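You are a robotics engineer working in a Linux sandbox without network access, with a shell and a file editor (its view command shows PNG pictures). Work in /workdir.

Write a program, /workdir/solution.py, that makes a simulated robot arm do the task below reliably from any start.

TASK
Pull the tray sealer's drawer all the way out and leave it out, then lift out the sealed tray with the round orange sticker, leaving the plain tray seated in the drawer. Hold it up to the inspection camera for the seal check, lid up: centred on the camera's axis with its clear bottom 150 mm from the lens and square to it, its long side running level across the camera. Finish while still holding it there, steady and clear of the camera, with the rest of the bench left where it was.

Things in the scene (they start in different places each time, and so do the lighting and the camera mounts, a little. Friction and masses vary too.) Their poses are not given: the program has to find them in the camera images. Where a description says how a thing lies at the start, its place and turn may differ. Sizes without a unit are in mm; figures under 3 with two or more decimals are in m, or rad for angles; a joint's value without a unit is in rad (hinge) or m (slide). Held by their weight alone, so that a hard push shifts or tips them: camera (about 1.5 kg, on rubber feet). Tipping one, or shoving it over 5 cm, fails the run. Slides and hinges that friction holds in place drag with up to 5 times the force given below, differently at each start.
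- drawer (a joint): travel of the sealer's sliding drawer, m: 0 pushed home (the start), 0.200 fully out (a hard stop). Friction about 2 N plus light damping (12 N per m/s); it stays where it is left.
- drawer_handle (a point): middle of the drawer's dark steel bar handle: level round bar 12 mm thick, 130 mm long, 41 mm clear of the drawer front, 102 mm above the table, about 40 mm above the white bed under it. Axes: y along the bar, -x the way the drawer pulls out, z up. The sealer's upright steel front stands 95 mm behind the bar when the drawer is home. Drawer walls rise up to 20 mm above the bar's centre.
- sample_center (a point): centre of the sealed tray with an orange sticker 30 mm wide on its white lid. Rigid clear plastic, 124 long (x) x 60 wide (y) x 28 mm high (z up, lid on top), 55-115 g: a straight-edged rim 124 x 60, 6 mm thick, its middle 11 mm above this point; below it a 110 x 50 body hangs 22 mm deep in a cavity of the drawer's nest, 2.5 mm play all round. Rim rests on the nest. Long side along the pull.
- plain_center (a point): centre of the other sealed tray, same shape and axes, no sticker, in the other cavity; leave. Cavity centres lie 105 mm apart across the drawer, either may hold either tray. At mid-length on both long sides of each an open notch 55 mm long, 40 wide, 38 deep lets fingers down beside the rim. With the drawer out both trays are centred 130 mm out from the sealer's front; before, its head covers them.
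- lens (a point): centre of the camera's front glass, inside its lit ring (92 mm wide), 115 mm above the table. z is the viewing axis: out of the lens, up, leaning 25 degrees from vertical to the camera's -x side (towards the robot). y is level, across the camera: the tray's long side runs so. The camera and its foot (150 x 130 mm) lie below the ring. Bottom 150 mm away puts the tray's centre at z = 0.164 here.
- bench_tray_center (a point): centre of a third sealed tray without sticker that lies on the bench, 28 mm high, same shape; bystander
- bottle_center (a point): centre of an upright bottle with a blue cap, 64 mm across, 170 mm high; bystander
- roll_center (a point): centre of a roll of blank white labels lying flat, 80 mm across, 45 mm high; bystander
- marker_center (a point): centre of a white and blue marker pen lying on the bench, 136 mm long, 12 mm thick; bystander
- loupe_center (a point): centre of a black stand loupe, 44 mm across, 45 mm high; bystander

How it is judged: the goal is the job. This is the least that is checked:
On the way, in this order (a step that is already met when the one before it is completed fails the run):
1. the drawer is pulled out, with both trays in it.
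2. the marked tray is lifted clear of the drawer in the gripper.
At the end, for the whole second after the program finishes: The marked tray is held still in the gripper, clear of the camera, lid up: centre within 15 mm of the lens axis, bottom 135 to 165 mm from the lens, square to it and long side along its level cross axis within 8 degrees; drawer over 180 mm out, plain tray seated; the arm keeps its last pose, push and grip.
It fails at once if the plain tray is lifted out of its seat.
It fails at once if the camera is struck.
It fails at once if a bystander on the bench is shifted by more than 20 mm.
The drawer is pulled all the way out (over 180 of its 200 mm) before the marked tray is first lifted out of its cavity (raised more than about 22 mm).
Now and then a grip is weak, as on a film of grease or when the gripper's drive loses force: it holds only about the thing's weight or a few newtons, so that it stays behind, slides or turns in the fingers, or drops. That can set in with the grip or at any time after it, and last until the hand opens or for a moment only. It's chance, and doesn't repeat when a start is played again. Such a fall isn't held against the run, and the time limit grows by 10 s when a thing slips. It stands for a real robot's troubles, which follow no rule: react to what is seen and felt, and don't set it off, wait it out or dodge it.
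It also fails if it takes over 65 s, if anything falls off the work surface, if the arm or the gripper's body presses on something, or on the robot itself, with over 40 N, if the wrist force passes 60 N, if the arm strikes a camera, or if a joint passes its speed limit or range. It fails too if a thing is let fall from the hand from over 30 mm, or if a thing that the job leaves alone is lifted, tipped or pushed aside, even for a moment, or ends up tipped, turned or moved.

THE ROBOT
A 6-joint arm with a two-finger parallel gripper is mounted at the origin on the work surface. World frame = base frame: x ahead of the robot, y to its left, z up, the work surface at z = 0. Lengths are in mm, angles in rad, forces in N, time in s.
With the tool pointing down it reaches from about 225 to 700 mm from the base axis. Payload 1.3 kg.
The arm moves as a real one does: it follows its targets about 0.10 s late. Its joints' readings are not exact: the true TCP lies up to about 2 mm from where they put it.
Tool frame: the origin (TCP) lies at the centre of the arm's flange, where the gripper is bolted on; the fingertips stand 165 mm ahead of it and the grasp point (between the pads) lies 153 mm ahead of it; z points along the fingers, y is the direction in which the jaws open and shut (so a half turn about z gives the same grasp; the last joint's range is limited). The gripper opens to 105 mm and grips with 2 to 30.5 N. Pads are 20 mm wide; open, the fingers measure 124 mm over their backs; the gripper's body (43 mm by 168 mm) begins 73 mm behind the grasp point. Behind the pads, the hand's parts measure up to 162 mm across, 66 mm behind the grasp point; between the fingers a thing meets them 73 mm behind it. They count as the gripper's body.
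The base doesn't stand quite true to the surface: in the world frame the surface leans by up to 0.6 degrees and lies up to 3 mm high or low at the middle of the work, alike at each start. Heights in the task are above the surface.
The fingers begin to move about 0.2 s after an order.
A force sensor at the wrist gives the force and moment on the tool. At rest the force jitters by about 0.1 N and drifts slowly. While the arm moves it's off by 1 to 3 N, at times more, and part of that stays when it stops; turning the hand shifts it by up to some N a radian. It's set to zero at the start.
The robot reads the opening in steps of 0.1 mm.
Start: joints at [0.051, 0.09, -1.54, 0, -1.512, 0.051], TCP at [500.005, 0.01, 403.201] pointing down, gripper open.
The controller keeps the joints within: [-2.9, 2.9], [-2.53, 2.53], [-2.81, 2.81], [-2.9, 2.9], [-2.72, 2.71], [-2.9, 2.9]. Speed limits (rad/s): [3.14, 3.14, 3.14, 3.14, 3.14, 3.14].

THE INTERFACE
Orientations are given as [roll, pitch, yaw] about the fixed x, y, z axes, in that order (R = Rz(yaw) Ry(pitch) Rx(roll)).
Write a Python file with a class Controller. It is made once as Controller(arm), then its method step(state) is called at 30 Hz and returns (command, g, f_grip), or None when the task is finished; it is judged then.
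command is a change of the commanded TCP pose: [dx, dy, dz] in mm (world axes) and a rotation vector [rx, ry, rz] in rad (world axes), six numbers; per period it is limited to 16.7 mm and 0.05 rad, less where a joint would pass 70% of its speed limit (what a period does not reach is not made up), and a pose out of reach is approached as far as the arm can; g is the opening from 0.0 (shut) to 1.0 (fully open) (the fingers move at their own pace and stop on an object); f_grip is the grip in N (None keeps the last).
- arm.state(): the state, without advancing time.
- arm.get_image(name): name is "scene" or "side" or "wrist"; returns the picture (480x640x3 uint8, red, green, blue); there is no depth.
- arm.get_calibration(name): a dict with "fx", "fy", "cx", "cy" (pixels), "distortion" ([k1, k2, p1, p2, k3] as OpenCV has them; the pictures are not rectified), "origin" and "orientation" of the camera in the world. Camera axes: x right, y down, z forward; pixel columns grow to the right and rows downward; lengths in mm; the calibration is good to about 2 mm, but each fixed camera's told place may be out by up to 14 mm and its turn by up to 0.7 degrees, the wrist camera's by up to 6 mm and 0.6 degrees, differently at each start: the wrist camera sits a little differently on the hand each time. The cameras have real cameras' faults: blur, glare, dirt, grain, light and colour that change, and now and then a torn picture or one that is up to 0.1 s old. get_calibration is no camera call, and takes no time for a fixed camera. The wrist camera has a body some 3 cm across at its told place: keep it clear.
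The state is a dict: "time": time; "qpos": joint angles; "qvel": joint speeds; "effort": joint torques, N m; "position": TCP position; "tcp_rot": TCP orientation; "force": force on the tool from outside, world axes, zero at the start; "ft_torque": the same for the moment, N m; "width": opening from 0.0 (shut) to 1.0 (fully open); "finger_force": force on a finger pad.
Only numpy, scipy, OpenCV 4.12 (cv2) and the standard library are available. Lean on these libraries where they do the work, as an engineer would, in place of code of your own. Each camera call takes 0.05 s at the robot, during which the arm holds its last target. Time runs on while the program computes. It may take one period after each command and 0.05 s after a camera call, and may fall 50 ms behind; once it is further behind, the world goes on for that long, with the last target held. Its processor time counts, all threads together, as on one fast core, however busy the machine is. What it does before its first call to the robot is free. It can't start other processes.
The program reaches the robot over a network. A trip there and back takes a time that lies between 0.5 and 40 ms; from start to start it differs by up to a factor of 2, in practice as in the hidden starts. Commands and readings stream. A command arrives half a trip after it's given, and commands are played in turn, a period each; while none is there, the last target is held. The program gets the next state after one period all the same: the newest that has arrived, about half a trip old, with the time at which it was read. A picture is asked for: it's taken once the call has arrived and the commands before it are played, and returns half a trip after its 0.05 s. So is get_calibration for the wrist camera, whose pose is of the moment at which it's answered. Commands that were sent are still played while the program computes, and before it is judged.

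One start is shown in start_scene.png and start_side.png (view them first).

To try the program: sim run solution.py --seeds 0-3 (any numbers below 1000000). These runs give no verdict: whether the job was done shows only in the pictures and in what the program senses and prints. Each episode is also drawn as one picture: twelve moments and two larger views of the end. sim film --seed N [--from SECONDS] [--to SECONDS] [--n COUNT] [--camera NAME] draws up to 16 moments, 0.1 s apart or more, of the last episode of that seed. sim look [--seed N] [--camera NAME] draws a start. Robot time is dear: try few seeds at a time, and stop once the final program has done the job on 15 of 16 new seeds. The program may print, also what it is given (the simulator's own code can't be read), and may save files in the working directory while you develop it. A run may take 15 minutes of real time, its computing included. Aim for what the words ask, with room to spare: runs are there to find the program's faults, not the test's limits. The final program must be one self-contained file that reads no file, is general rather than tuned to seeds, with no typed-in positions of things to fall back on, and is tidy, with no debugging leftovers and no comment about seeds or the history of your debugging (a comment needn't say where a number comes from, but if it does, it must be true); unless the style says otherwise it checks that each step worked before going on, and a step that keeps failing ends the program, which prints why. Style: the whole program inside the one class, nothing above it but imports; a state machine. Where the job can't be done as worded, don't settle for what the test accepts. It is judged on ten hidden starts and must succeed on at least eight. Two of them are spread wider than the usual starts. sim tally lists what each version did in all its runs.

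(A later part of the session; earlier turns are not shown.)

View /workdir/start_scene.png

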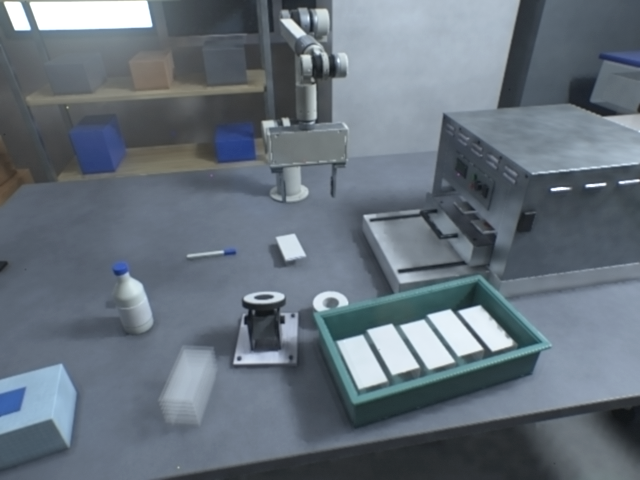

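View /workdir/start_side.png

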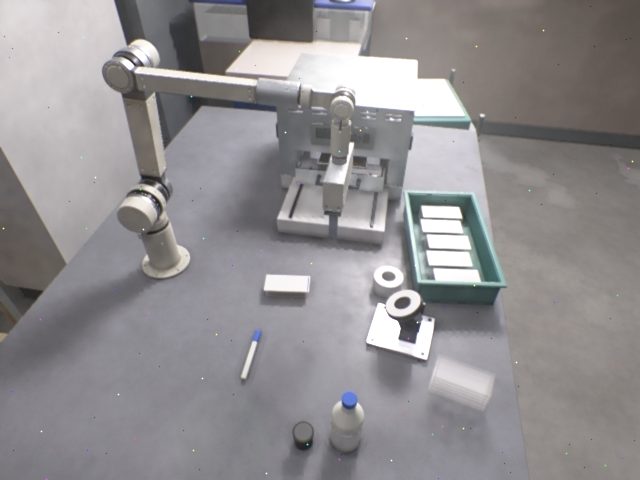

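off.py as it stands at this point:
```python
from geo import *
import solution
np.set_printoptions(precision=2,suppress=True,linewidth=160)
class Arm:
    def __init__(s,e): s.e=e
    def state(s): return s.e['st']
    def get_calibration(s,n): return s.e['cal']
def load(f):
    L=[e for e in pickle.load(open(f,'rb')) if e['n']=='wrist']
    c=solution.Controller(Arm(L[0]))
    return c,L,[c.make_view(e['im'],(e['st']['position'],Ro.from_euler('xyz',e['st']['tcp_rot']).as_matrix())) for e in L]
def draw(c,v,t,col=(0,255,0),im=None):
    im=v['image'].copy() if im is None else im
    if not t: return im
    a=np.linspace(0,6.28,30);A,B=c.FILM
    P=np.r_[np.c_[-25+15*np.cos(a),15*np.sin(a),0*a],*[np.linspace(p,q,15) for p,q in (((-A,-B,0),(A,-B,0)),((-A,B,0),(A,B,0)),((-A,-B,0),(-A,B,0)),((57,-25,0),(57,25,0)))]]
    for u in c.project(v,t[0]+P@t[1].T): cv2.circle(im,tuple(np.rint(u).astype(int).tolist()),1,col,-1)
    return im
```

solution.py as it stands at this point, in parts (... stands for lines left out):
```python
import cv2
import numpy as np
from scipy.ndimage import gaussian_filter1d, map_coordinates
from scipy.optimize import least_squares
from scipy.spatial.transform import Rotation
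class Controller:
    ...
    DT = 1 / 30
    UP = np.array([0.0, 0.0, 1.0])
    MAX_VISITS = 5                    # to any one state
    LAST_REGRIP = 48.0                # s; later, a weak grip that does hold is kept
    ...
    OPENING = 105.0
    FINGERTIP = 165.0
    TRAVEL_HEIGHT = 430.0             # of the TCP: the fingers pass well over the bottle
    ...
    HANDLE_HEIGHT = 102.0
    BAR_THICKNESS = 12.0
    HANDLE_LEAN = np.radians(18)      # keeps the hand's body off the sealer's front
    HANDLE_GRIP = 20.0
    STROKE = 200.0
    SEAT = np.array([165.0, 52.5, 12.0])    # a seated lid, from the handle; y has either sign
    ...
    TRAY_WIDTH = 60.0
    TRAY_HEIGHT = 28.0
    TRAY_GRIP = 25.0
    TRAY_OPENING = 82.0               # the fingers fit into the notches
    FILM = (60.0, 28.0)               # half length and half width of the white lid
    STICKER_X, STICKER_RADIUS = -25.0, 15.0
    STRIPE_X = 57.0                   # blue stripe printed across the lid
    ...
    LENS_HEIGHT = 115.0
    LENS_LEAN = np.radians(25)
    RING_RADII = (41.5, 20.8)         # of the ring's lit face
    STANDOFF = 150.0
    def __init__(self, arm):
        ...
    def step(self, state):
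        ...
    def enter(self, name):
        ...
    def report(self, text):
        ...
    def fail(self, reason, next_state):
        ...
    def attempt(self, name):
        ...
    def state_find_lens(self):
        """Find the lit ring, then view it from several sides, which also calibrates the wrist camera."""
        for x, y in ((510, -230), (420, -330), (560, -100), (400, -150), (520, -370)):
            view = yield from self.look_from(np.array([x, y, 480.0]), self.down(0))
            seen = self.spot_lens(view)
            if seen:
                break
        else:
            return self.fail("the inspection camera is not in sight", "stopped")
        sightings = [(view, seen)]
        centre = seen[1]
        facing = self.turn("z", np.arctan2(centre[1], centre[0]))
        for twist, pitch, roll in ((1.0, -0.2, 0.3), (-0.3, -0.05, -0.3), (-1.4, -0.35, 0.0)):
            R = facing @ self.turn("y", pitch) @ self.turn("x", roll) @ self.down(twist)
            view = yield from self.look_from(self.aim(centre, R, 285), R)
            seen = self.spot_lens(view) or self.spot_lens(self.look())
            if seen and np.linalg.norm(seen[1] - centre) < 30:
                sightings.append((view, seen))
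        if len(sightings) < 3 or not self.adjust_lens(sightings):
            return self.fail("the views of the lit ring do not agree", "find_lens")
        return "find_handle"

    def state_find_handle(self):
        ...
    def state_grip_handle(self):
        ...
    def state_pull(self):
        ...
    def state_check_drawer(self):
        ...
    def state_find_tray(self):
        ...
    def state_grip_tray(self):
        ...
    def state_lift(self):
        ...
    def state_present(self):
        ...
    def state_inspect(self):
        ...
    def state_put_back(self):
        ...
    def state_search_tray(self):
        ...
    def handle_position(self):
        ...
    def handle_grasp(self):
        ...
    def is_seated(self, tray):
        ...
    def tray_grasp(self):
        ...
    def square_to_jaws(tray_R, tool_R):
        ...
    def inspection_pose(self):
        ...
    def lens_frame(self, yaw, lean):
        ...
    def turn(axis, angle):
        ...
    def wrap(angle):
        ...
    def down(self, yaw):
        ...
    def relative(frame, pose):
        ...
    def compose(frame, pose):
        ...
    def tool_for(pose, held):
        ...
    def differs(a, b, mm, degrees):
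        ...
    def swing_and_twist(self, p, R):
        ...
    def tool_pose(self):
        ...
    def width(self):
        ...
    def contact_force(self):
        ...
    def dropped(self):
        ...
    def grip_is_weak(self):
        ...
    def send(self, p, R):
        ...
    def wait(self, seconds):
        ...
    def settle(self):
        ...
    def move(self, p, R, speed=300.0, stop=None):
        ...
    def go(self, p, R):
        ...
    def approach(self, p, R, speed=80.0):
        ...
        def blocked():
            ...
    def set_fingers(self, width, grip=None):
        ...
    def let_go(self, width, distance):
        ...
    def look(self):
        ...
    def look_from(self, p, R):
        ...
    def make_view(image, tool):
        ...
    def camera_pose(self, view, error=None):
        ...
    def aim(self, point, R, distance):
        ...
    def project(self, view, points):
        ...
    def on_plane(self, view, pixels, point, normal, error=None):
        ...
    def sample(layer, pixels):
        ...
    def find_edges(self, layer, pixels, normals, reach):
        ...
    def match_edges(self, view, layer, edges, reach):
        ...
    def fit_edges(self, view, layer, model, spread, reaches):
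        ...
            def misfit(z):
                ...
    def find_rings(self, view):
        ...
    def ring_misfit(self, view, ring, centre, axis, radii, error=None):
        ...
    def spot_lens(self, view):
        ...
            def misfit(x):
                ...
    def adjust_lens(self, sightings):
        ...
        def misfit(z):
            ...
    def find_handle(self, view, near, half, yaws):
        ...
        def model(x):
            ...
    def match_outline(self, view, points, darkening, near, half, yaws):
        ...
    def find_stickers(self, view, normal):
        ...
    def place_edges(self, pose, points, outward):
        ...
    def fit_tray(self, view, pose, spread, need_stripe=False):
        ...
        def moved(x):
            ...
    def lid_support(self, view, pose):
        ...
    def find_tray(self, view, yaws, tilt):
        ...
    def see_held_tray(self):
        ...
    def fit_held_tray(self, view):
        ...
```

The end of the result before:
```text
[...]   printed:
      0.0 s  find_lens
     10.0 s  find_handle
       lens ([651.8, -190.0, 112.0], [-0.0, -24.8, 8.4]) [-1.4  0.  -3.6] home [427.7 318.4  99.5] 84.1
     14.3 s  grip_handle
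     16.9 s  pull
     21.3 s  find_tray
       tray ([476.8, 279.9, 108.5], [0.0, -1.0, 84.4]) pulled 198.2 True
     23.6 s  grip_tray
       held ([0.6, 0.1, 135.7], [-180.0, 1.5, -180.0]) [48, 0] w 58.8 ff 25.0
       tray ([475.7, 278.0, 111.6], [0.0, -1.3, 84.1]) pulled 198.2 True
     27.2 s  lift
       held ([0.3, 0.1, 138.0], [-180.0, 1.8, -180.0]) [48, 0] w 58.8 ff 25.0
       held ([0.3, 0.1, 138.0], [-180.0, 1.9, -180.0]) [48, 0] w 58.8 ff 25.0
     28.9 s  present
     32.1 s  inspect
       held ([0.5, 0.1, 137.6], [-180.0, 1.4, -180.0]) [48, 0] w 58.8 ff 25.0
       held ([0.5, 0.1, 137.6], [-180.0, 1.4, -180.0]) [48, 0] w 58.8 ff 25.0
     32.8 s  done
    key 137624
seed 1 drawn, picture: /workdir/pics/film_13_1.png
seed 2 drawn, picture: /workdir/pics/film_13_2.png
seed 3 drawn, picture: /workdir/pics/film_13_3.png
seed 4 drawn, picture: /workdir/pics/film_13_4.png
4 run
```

```bash
cd /workdir; sed -i 's/((510, -230), (420, -330), (560, -100), (400, -150), (520, -370))/((545, -250), (430, -310), (590, -120), (420, -130), (520, -390))/' solution.py
cat > fault_tail.py <<'E'

_B2 = Controller
class Controller(_B2):
    def enter(s, name):
        if name == FAULT[0] and not hasattr(s, '_t0'): s._t0 = s.state['time'] + FAULT[1]
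        super().enter(name)
    def step(s, st):
        r = super().step(st)
        if r is not None and hasattr(s, '_t0') and 0 < st['time'] - s._t0 < FAULT[3]:
            r = (r[0], FAULT[2] / 105, r[2])
        return r
E
cat > gof.sh <<'E'
(cat solution.py dbg_tail.py; echo "FAULT=$2"; cat fault_tail.py) > dbgf.py; sim run dbgf.py --seeds $1
E
sh gof.sh 5 "('present',1.5,66,0.25)"; sh gof.sh 6 "('inspect',0.0,66,0.25)"; sh gof.sh 7 "('pull',1.0,60,0.5)"
```

```text
seed 5: ran (37.51 s, 0.26 s of it while the program computed)
  peaks (forces smoothed over 0.04 s; joint_speed as a share of its limit): {'wrist_N': 16.36, 'joint_speed': 0.54}
  printed:
      0.0 s  find_lens
      7.2 s  find_handle
       lens ([542.7, -151.7, 112.0], [0.0, -25.0, 2.1]) [-4.4 -1.5 -0.4] home [477.4 372.7  98.6] 86.6
     11.4 s  grip_handle
     14.1 s  pull
     18.5 s  find_tray
       tray ([422.1, 340.5, 109.0], [-0.0, -0.6, 86.4]) pulled 200.0 True
     20.8 s  grip_tray
       held ([0.4, -0.1, 136.0], [-180.0, 1.4, 180.0]) [48, 0] w 58.8 ff 25.0
       tray ([422.1, 339.0, 111.4], [0.0, -1.2, 86.6]) pulled 200.0 True
     24.3 s  lift
       held ([0.4, -0.1, 136.0], [-180.0, 1.6, 180.0]) [48, 0] w 58.8 ff 25.0
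       held ([0.4, -0.1, 136.0], [-180.0, 1.5, 180.0]) [48, 0] w 58.8 ff 25.0
     26.1 s  present
     28.3 s  problem: the tray fell on the way
     28.3 s  search_tray
     36.0 s  problem: the marked tray is nowhere to be seen with its lid up
     36.0 s  stopped
    key 137109
seed 5 drawn, picture: /workdir/pics/film_14_5.png
1 run
seed 6: ran (39.01 s, 0.44 s of it while the program computed)
  peaks (forces smoothed over 0.04 s; joint_speed as a share of its limit): {'wrist_N': 15.84, 'joint_speed': 0.55}
  printed:
      0.0 s  find_lens
      7.2 s  find_handle
       lens ([586.2, -170.2, 112.9], [-0.0, -25.2, 6.1]) [-0.6 -1.3  4.7] home [464.2 266.8  99.8] 88.1
     11.2 s  grip_handle
     13.9 s  pull
     18.2 s  find_tray
       tray ([408.9, 233.1, 109.3], [-0.0, -0.5, 88.7]) pulled 200.0 True
     20.6 s  grip_tray
       held ([0.3, 0.3, 136.0], [-180.0, 1.6, -180.0]) [48, 0] w 58.8 ff 25.0
       tray ([408.7, 232.0, 112.3], [0.0, -1.4, 88.1]) pulled 200.0 True
     24.1 s  lift
       held ([0.3, 0.3, 136.0], [-180.0, 1.5, -180.0]) [48, 0] w 58.8 ff 25.0
       held ([0.3, 0.3, 136.0], [-179.9, 1.4, -180.0]) [48, 0] w 58.8 ff 25.0
     25.9 s  present
     28.6 s  inspect
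       held ([5.0, 0.6, 137.4], [-180.0, 36.5, -180.0]) [48, 0] w 63.2 ff 1.8
     28.9 s  problem: the tray does not stay put in the hand
     28.9 s  put_back
     29.3 s  problem: the tray fell on the way back
     29.3 s  search_tray
     37.5 s  problem: the marked tray is nowhere to be seen with its lid up
     37.5 s  stopped
    key 136452
seed 6 drawn, picture: /workdir/pics/film_15_6.png
1 run
seed 7: ran (37.91 s, 0.41 s of it while the program computed)
  peaks (forces smoothed over 0.04 s; joint_speed as a share of its limit): {'wrist_N': 16.18, 'joint_speed': 0.53}
  printed:
      0.0 s  find_lens
      7.0 s  find_handle
      9.8 s  problem: the handle is not in sight
      9.8 s  find_handle
       lens ([659.7, -230.2, 112.8], [-0.0, -25.0, -11.6]) [-1.2  1.5  2.2] home [494.  380.   99.4] 86.1
     12.7 s  grip_handle
     15.3 s  pull
     17.8 s  problem: the bar slipped in the fingers
     17.8 s  check_drawer
       lens ([659.7, -230.2, 112.8], [-0.0, -25.0, -11.6]) [-1.2  1.5  2.2] home [494.  380.   99.4] 86.1
     18.7 s  grip_handle
     21.4 s  pull
     24.6 s  find_tray
       tray ([545.1, 342.8, 108.0], [0.0, -1.1, 86.0]) pulled 198.7 True
     26.9 s  grip_tray
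       held ([0.3, -0.3, 135.8], [180.0, 1.2, 180.0]) [48, 0] w 58.8 ff 25.0
       tray ([544.5, 341.3, 111.4], [0.0, -1.0, 86.2]) pulled 198.7 True
     30.4 s  lift
       held ([0.3, -0.3, 135.8], [180.0, 1.2, 180.0]) [48, 0] w 58.8 ff 25.0
       held ([0.2, -0.3, 135.8], [-180.0, 1.3, 180.0]) [48, 0] w 58.8 ff 25.0
     32.2 s  present
     35.8 s  inspect
       held ([0.4, -0.3, 135.6], [-180.0, 1.2, 180.0]) [48, 0] w 58.8 ff 25.0
       held ([0.4, -0.3, 135.6], [-180.0, 1.3, 180.0]) [48, 0] w 58.8 ff 25.0
     36.4 s  done
    key 135295
seed 7 drawn, picture: /workdir/pics/film_16_7.png
1 run
```

```bash
cd /workdir; python3 - <<'E'
from off import *
ims=[]
for k in (137109,136452):
    L=pickle.load(open(f'd/r_{k}.pkl','rb')); ims+=[e['im'] for e in L[-7:-3]+L[-2:]]
mont(ims,'m.png')
L=pickle.load(open(f'd/r_135295.pkl','rb'));mont([e['im'] for e in L[5:11]],'n.png')
E
sim film --seed 5 --from 27.5 --to 29 --n 12 --camera side
```

View /workdir/m.png

View /workdir/n.png

```text
picture: /workdir/pics/part_0_5.png
```

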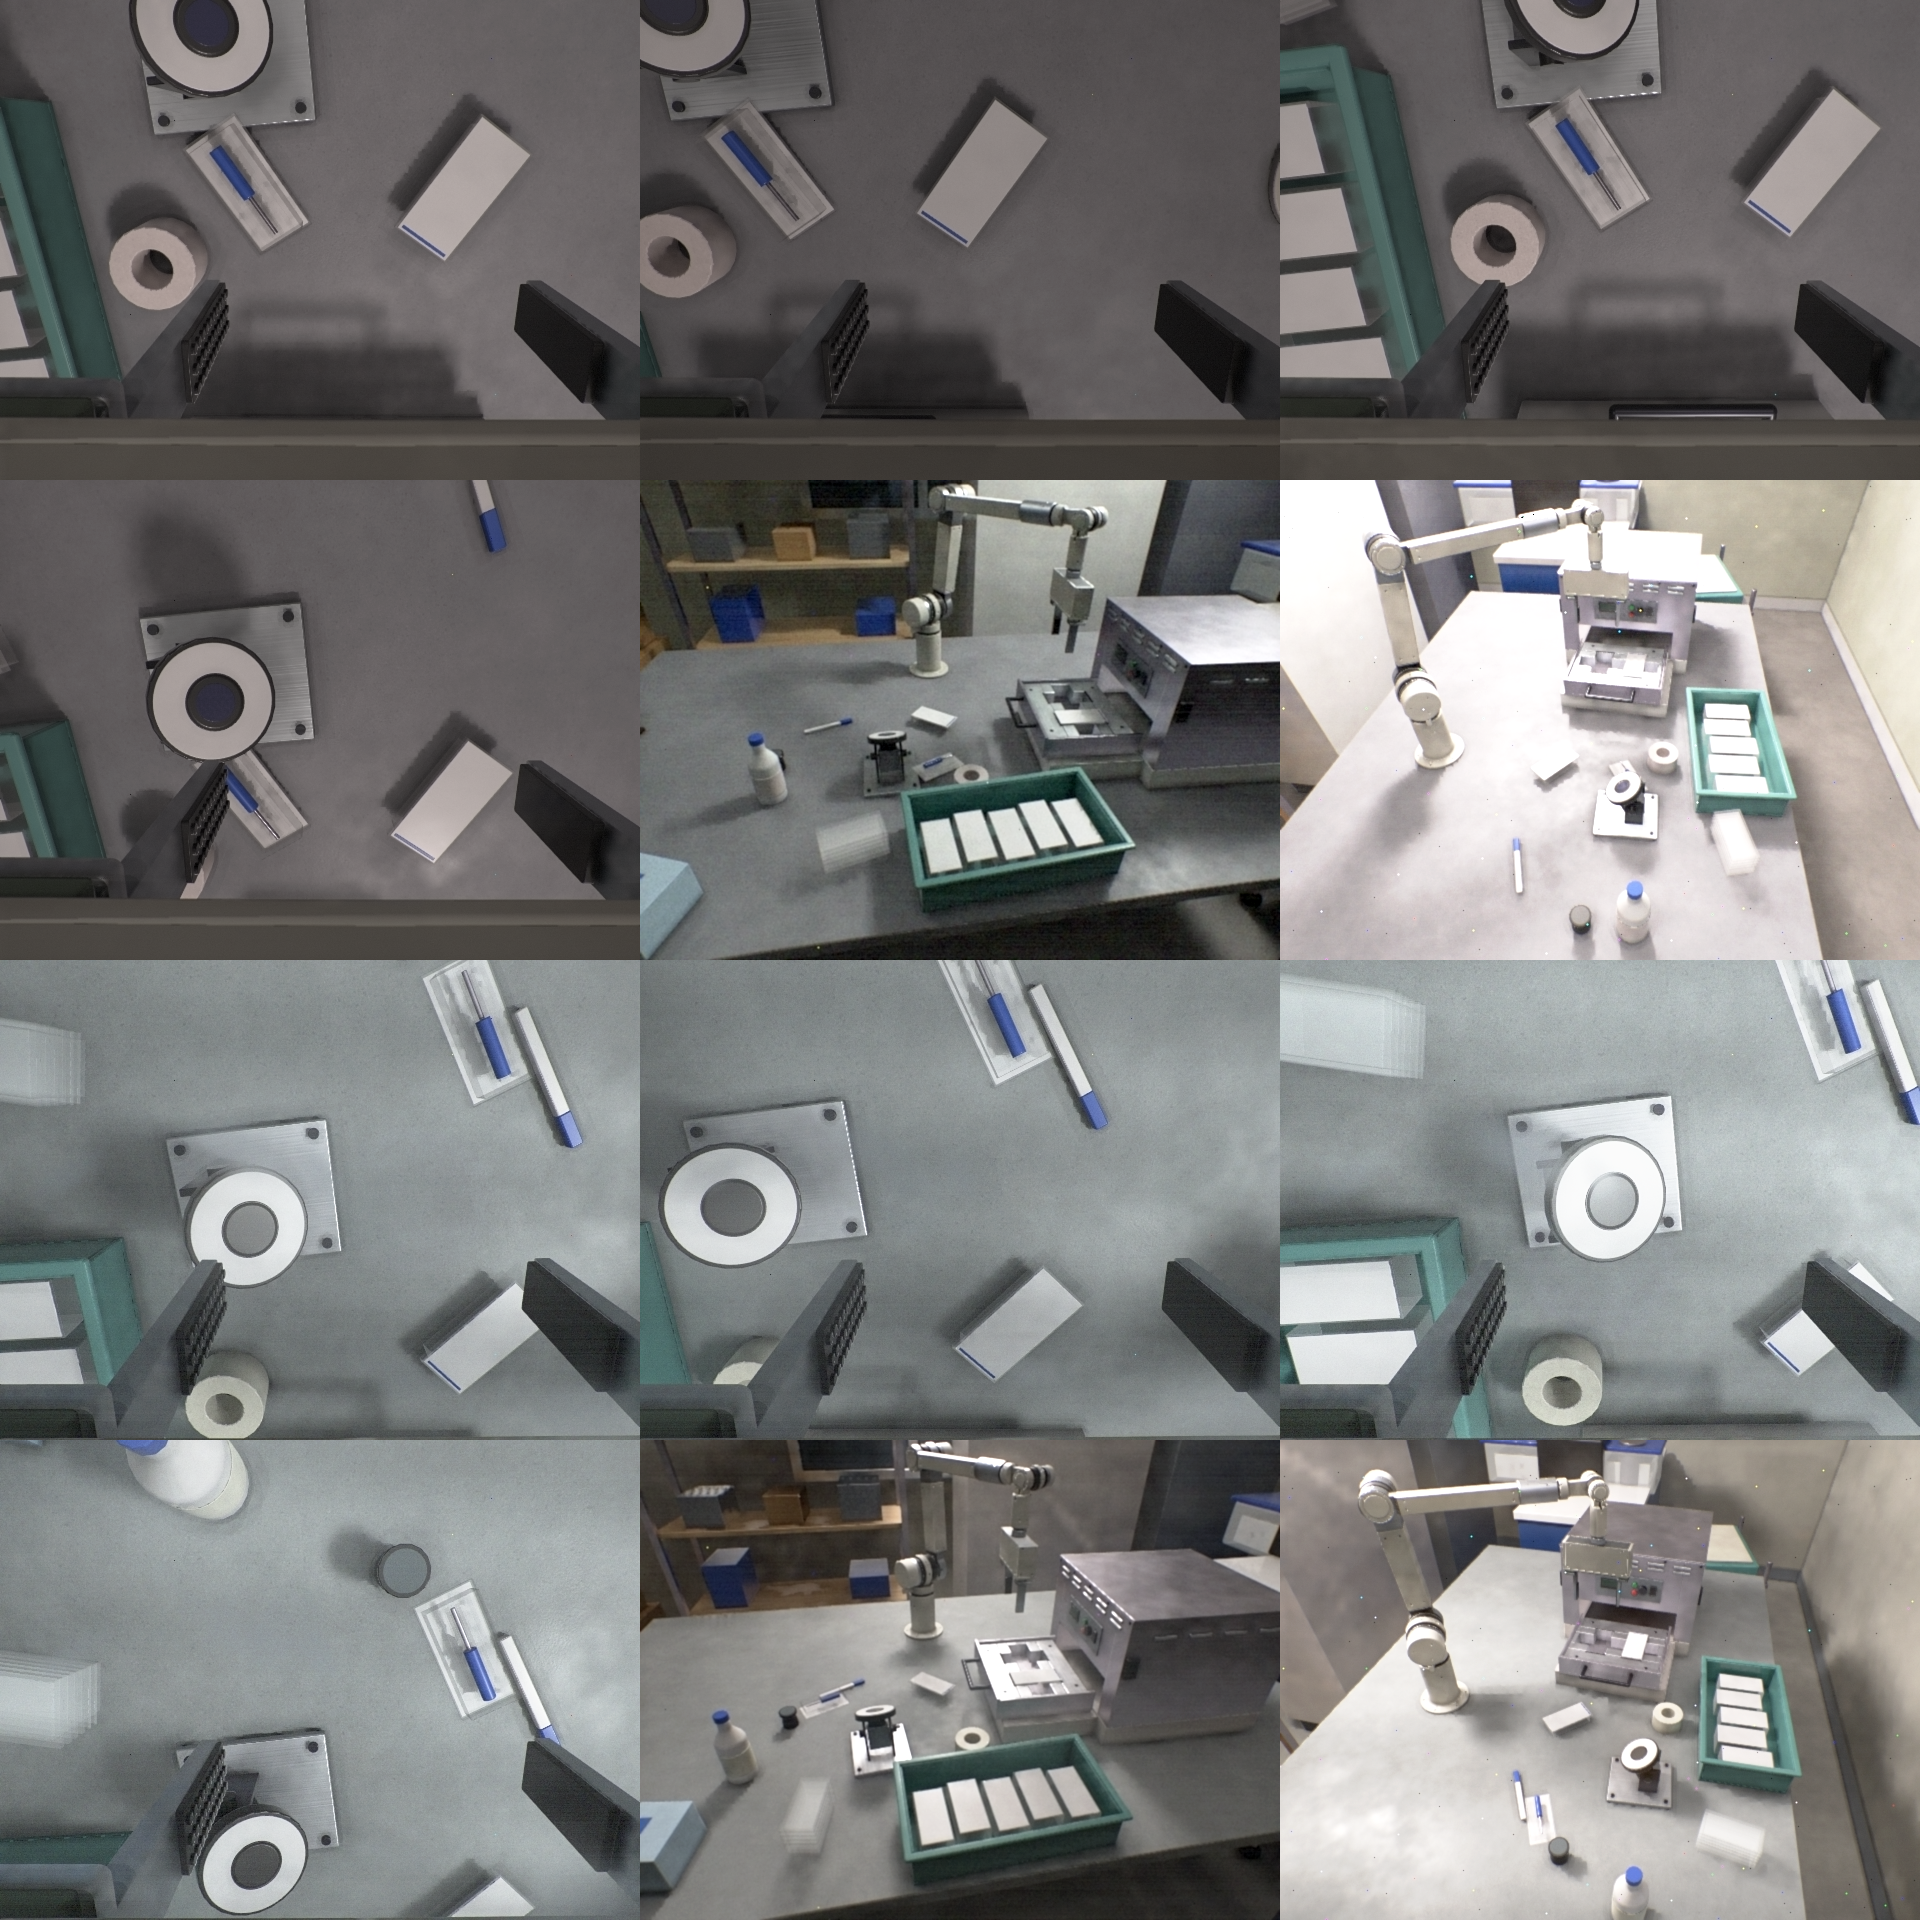

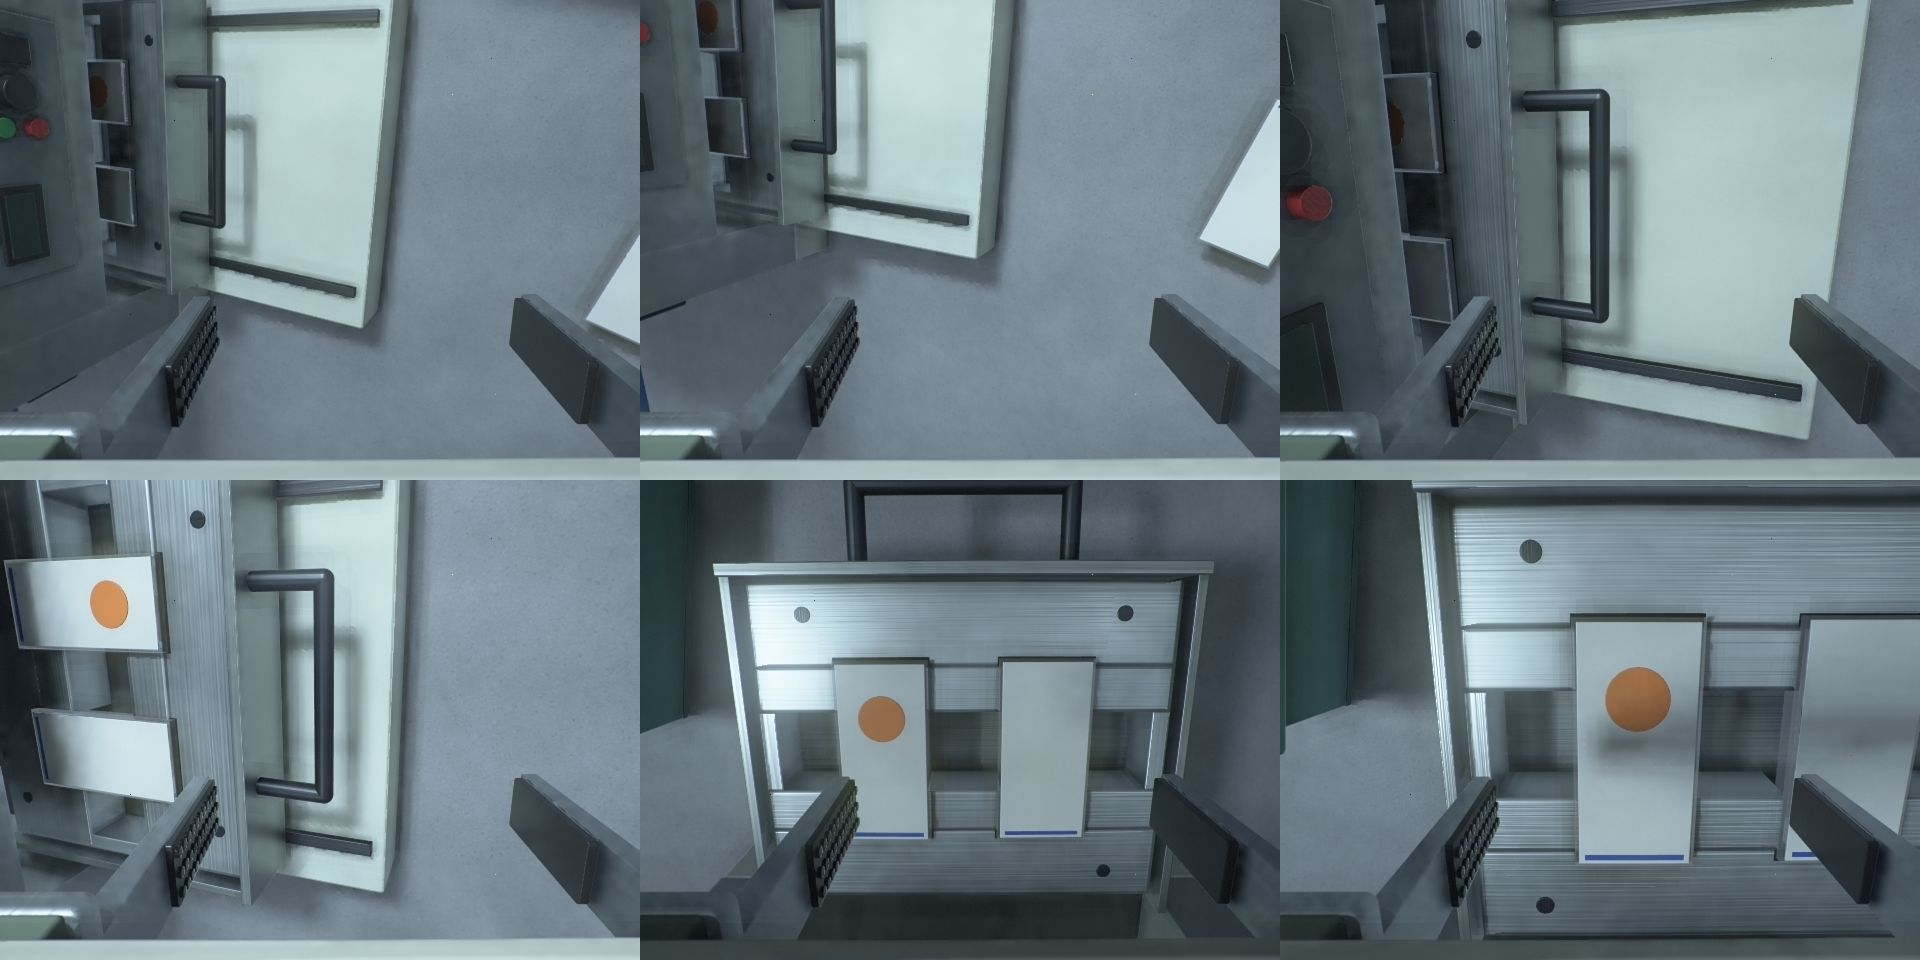

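```bash
cd /workdir; python3 - <<'E'
from off import *
for f in sorted(glob.glob('d/r_*')):
    c,L,V=load(f);c.mount_error=L[-1]['err']
    mo=c.match_outline;fe=c.fit_edges
    def m(*a):
        r=mo(*a);print('  match',round(r[0],2),r[1],round(np.degrees(r[2])),end='');return r
    def g(*a):
        r=fe(*a);print(' fit',r[0],r[1].mean().round(2));return r
    c.match_outline=m;c.fit_edges=g
    for v in V:
        if abs(v['tool'][0][2]-450)<3 and v['tool'][0][1]>0:
            mid=c.on_plane(v,[c.K[:2,2]],102*c.UP,c.UP)[0]
            c.find_handle(v,mid,200,np.radians(np.arange(45,136,3)))
    print(f,mid,L[0]['vars']['home'])
E
```

```text
  0.0 s  find_lens
  match 0.68 [496.9  387.03 102.  ] 87 fit [-1.81  1.97 -3.27 -0.01] 0.33
  match 0.6 [494.4  379.78 102.  ] 87 fit [ 0.06 -0.15 -1.55 -0.01] 0.92
d/r_135295.pkl [352.4  243.78 102.  ] [493.98 379.99  99.38]
  0.0 s  find_lens
  match 0.84 [464.34 265.9  102.  ] 87 fit [ 0.29  1.26 -1.95  0.02] 1.0
d/r_136452.pkl [422.34 275.9  102.  ] [464.21 266.77  99.75]
  0.0 s  find_lens
  match 0.71 [466.4  285.59 102.  ] 96 fit [ 0.04 -0.58 -2.08  0.  ] 0.99
d/r_136709.pkl [424.4  269.59 102.  ] [465.91 284.86  99.37]
  0.0 s  find_lens
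  match 0.78 [479.34 372.4  102.  ] 87 fit [-1.02  0.52 -2.83 -0.  ] 0.9
d/r_137109.pkl [415.34 276.4  102.  ] [477.38 372.66  98.58]
  0.0 s  find_lens
  match 0.87 [428.4  317.55 102.  ] 84 fit [-0.65  0.74 -2.42  0.  ] 1.0
d/r_137624.pkl [418.4  273.55 102.  ] [427.68 318.4   99.46]
  0.0 s  find_lens
  match 0.75 [410.43 292.21 102.  ] 84 fit [-1.66  2.26 -3.34 -0.  ] 1.0
d/r_137767.pkl [424.43 276.21 102.  ] [407.76 294.3   98.8 ]
  0.0 s  find_lens
  match 0.84 [495.42 307.75 102.  ] 90 fit [ 0.65  0.29 -2.95  0.01] 1.0
d/r_137950.pkl [421.42 273.75 102.  ] [495.62 307.63  98.6 ]
```

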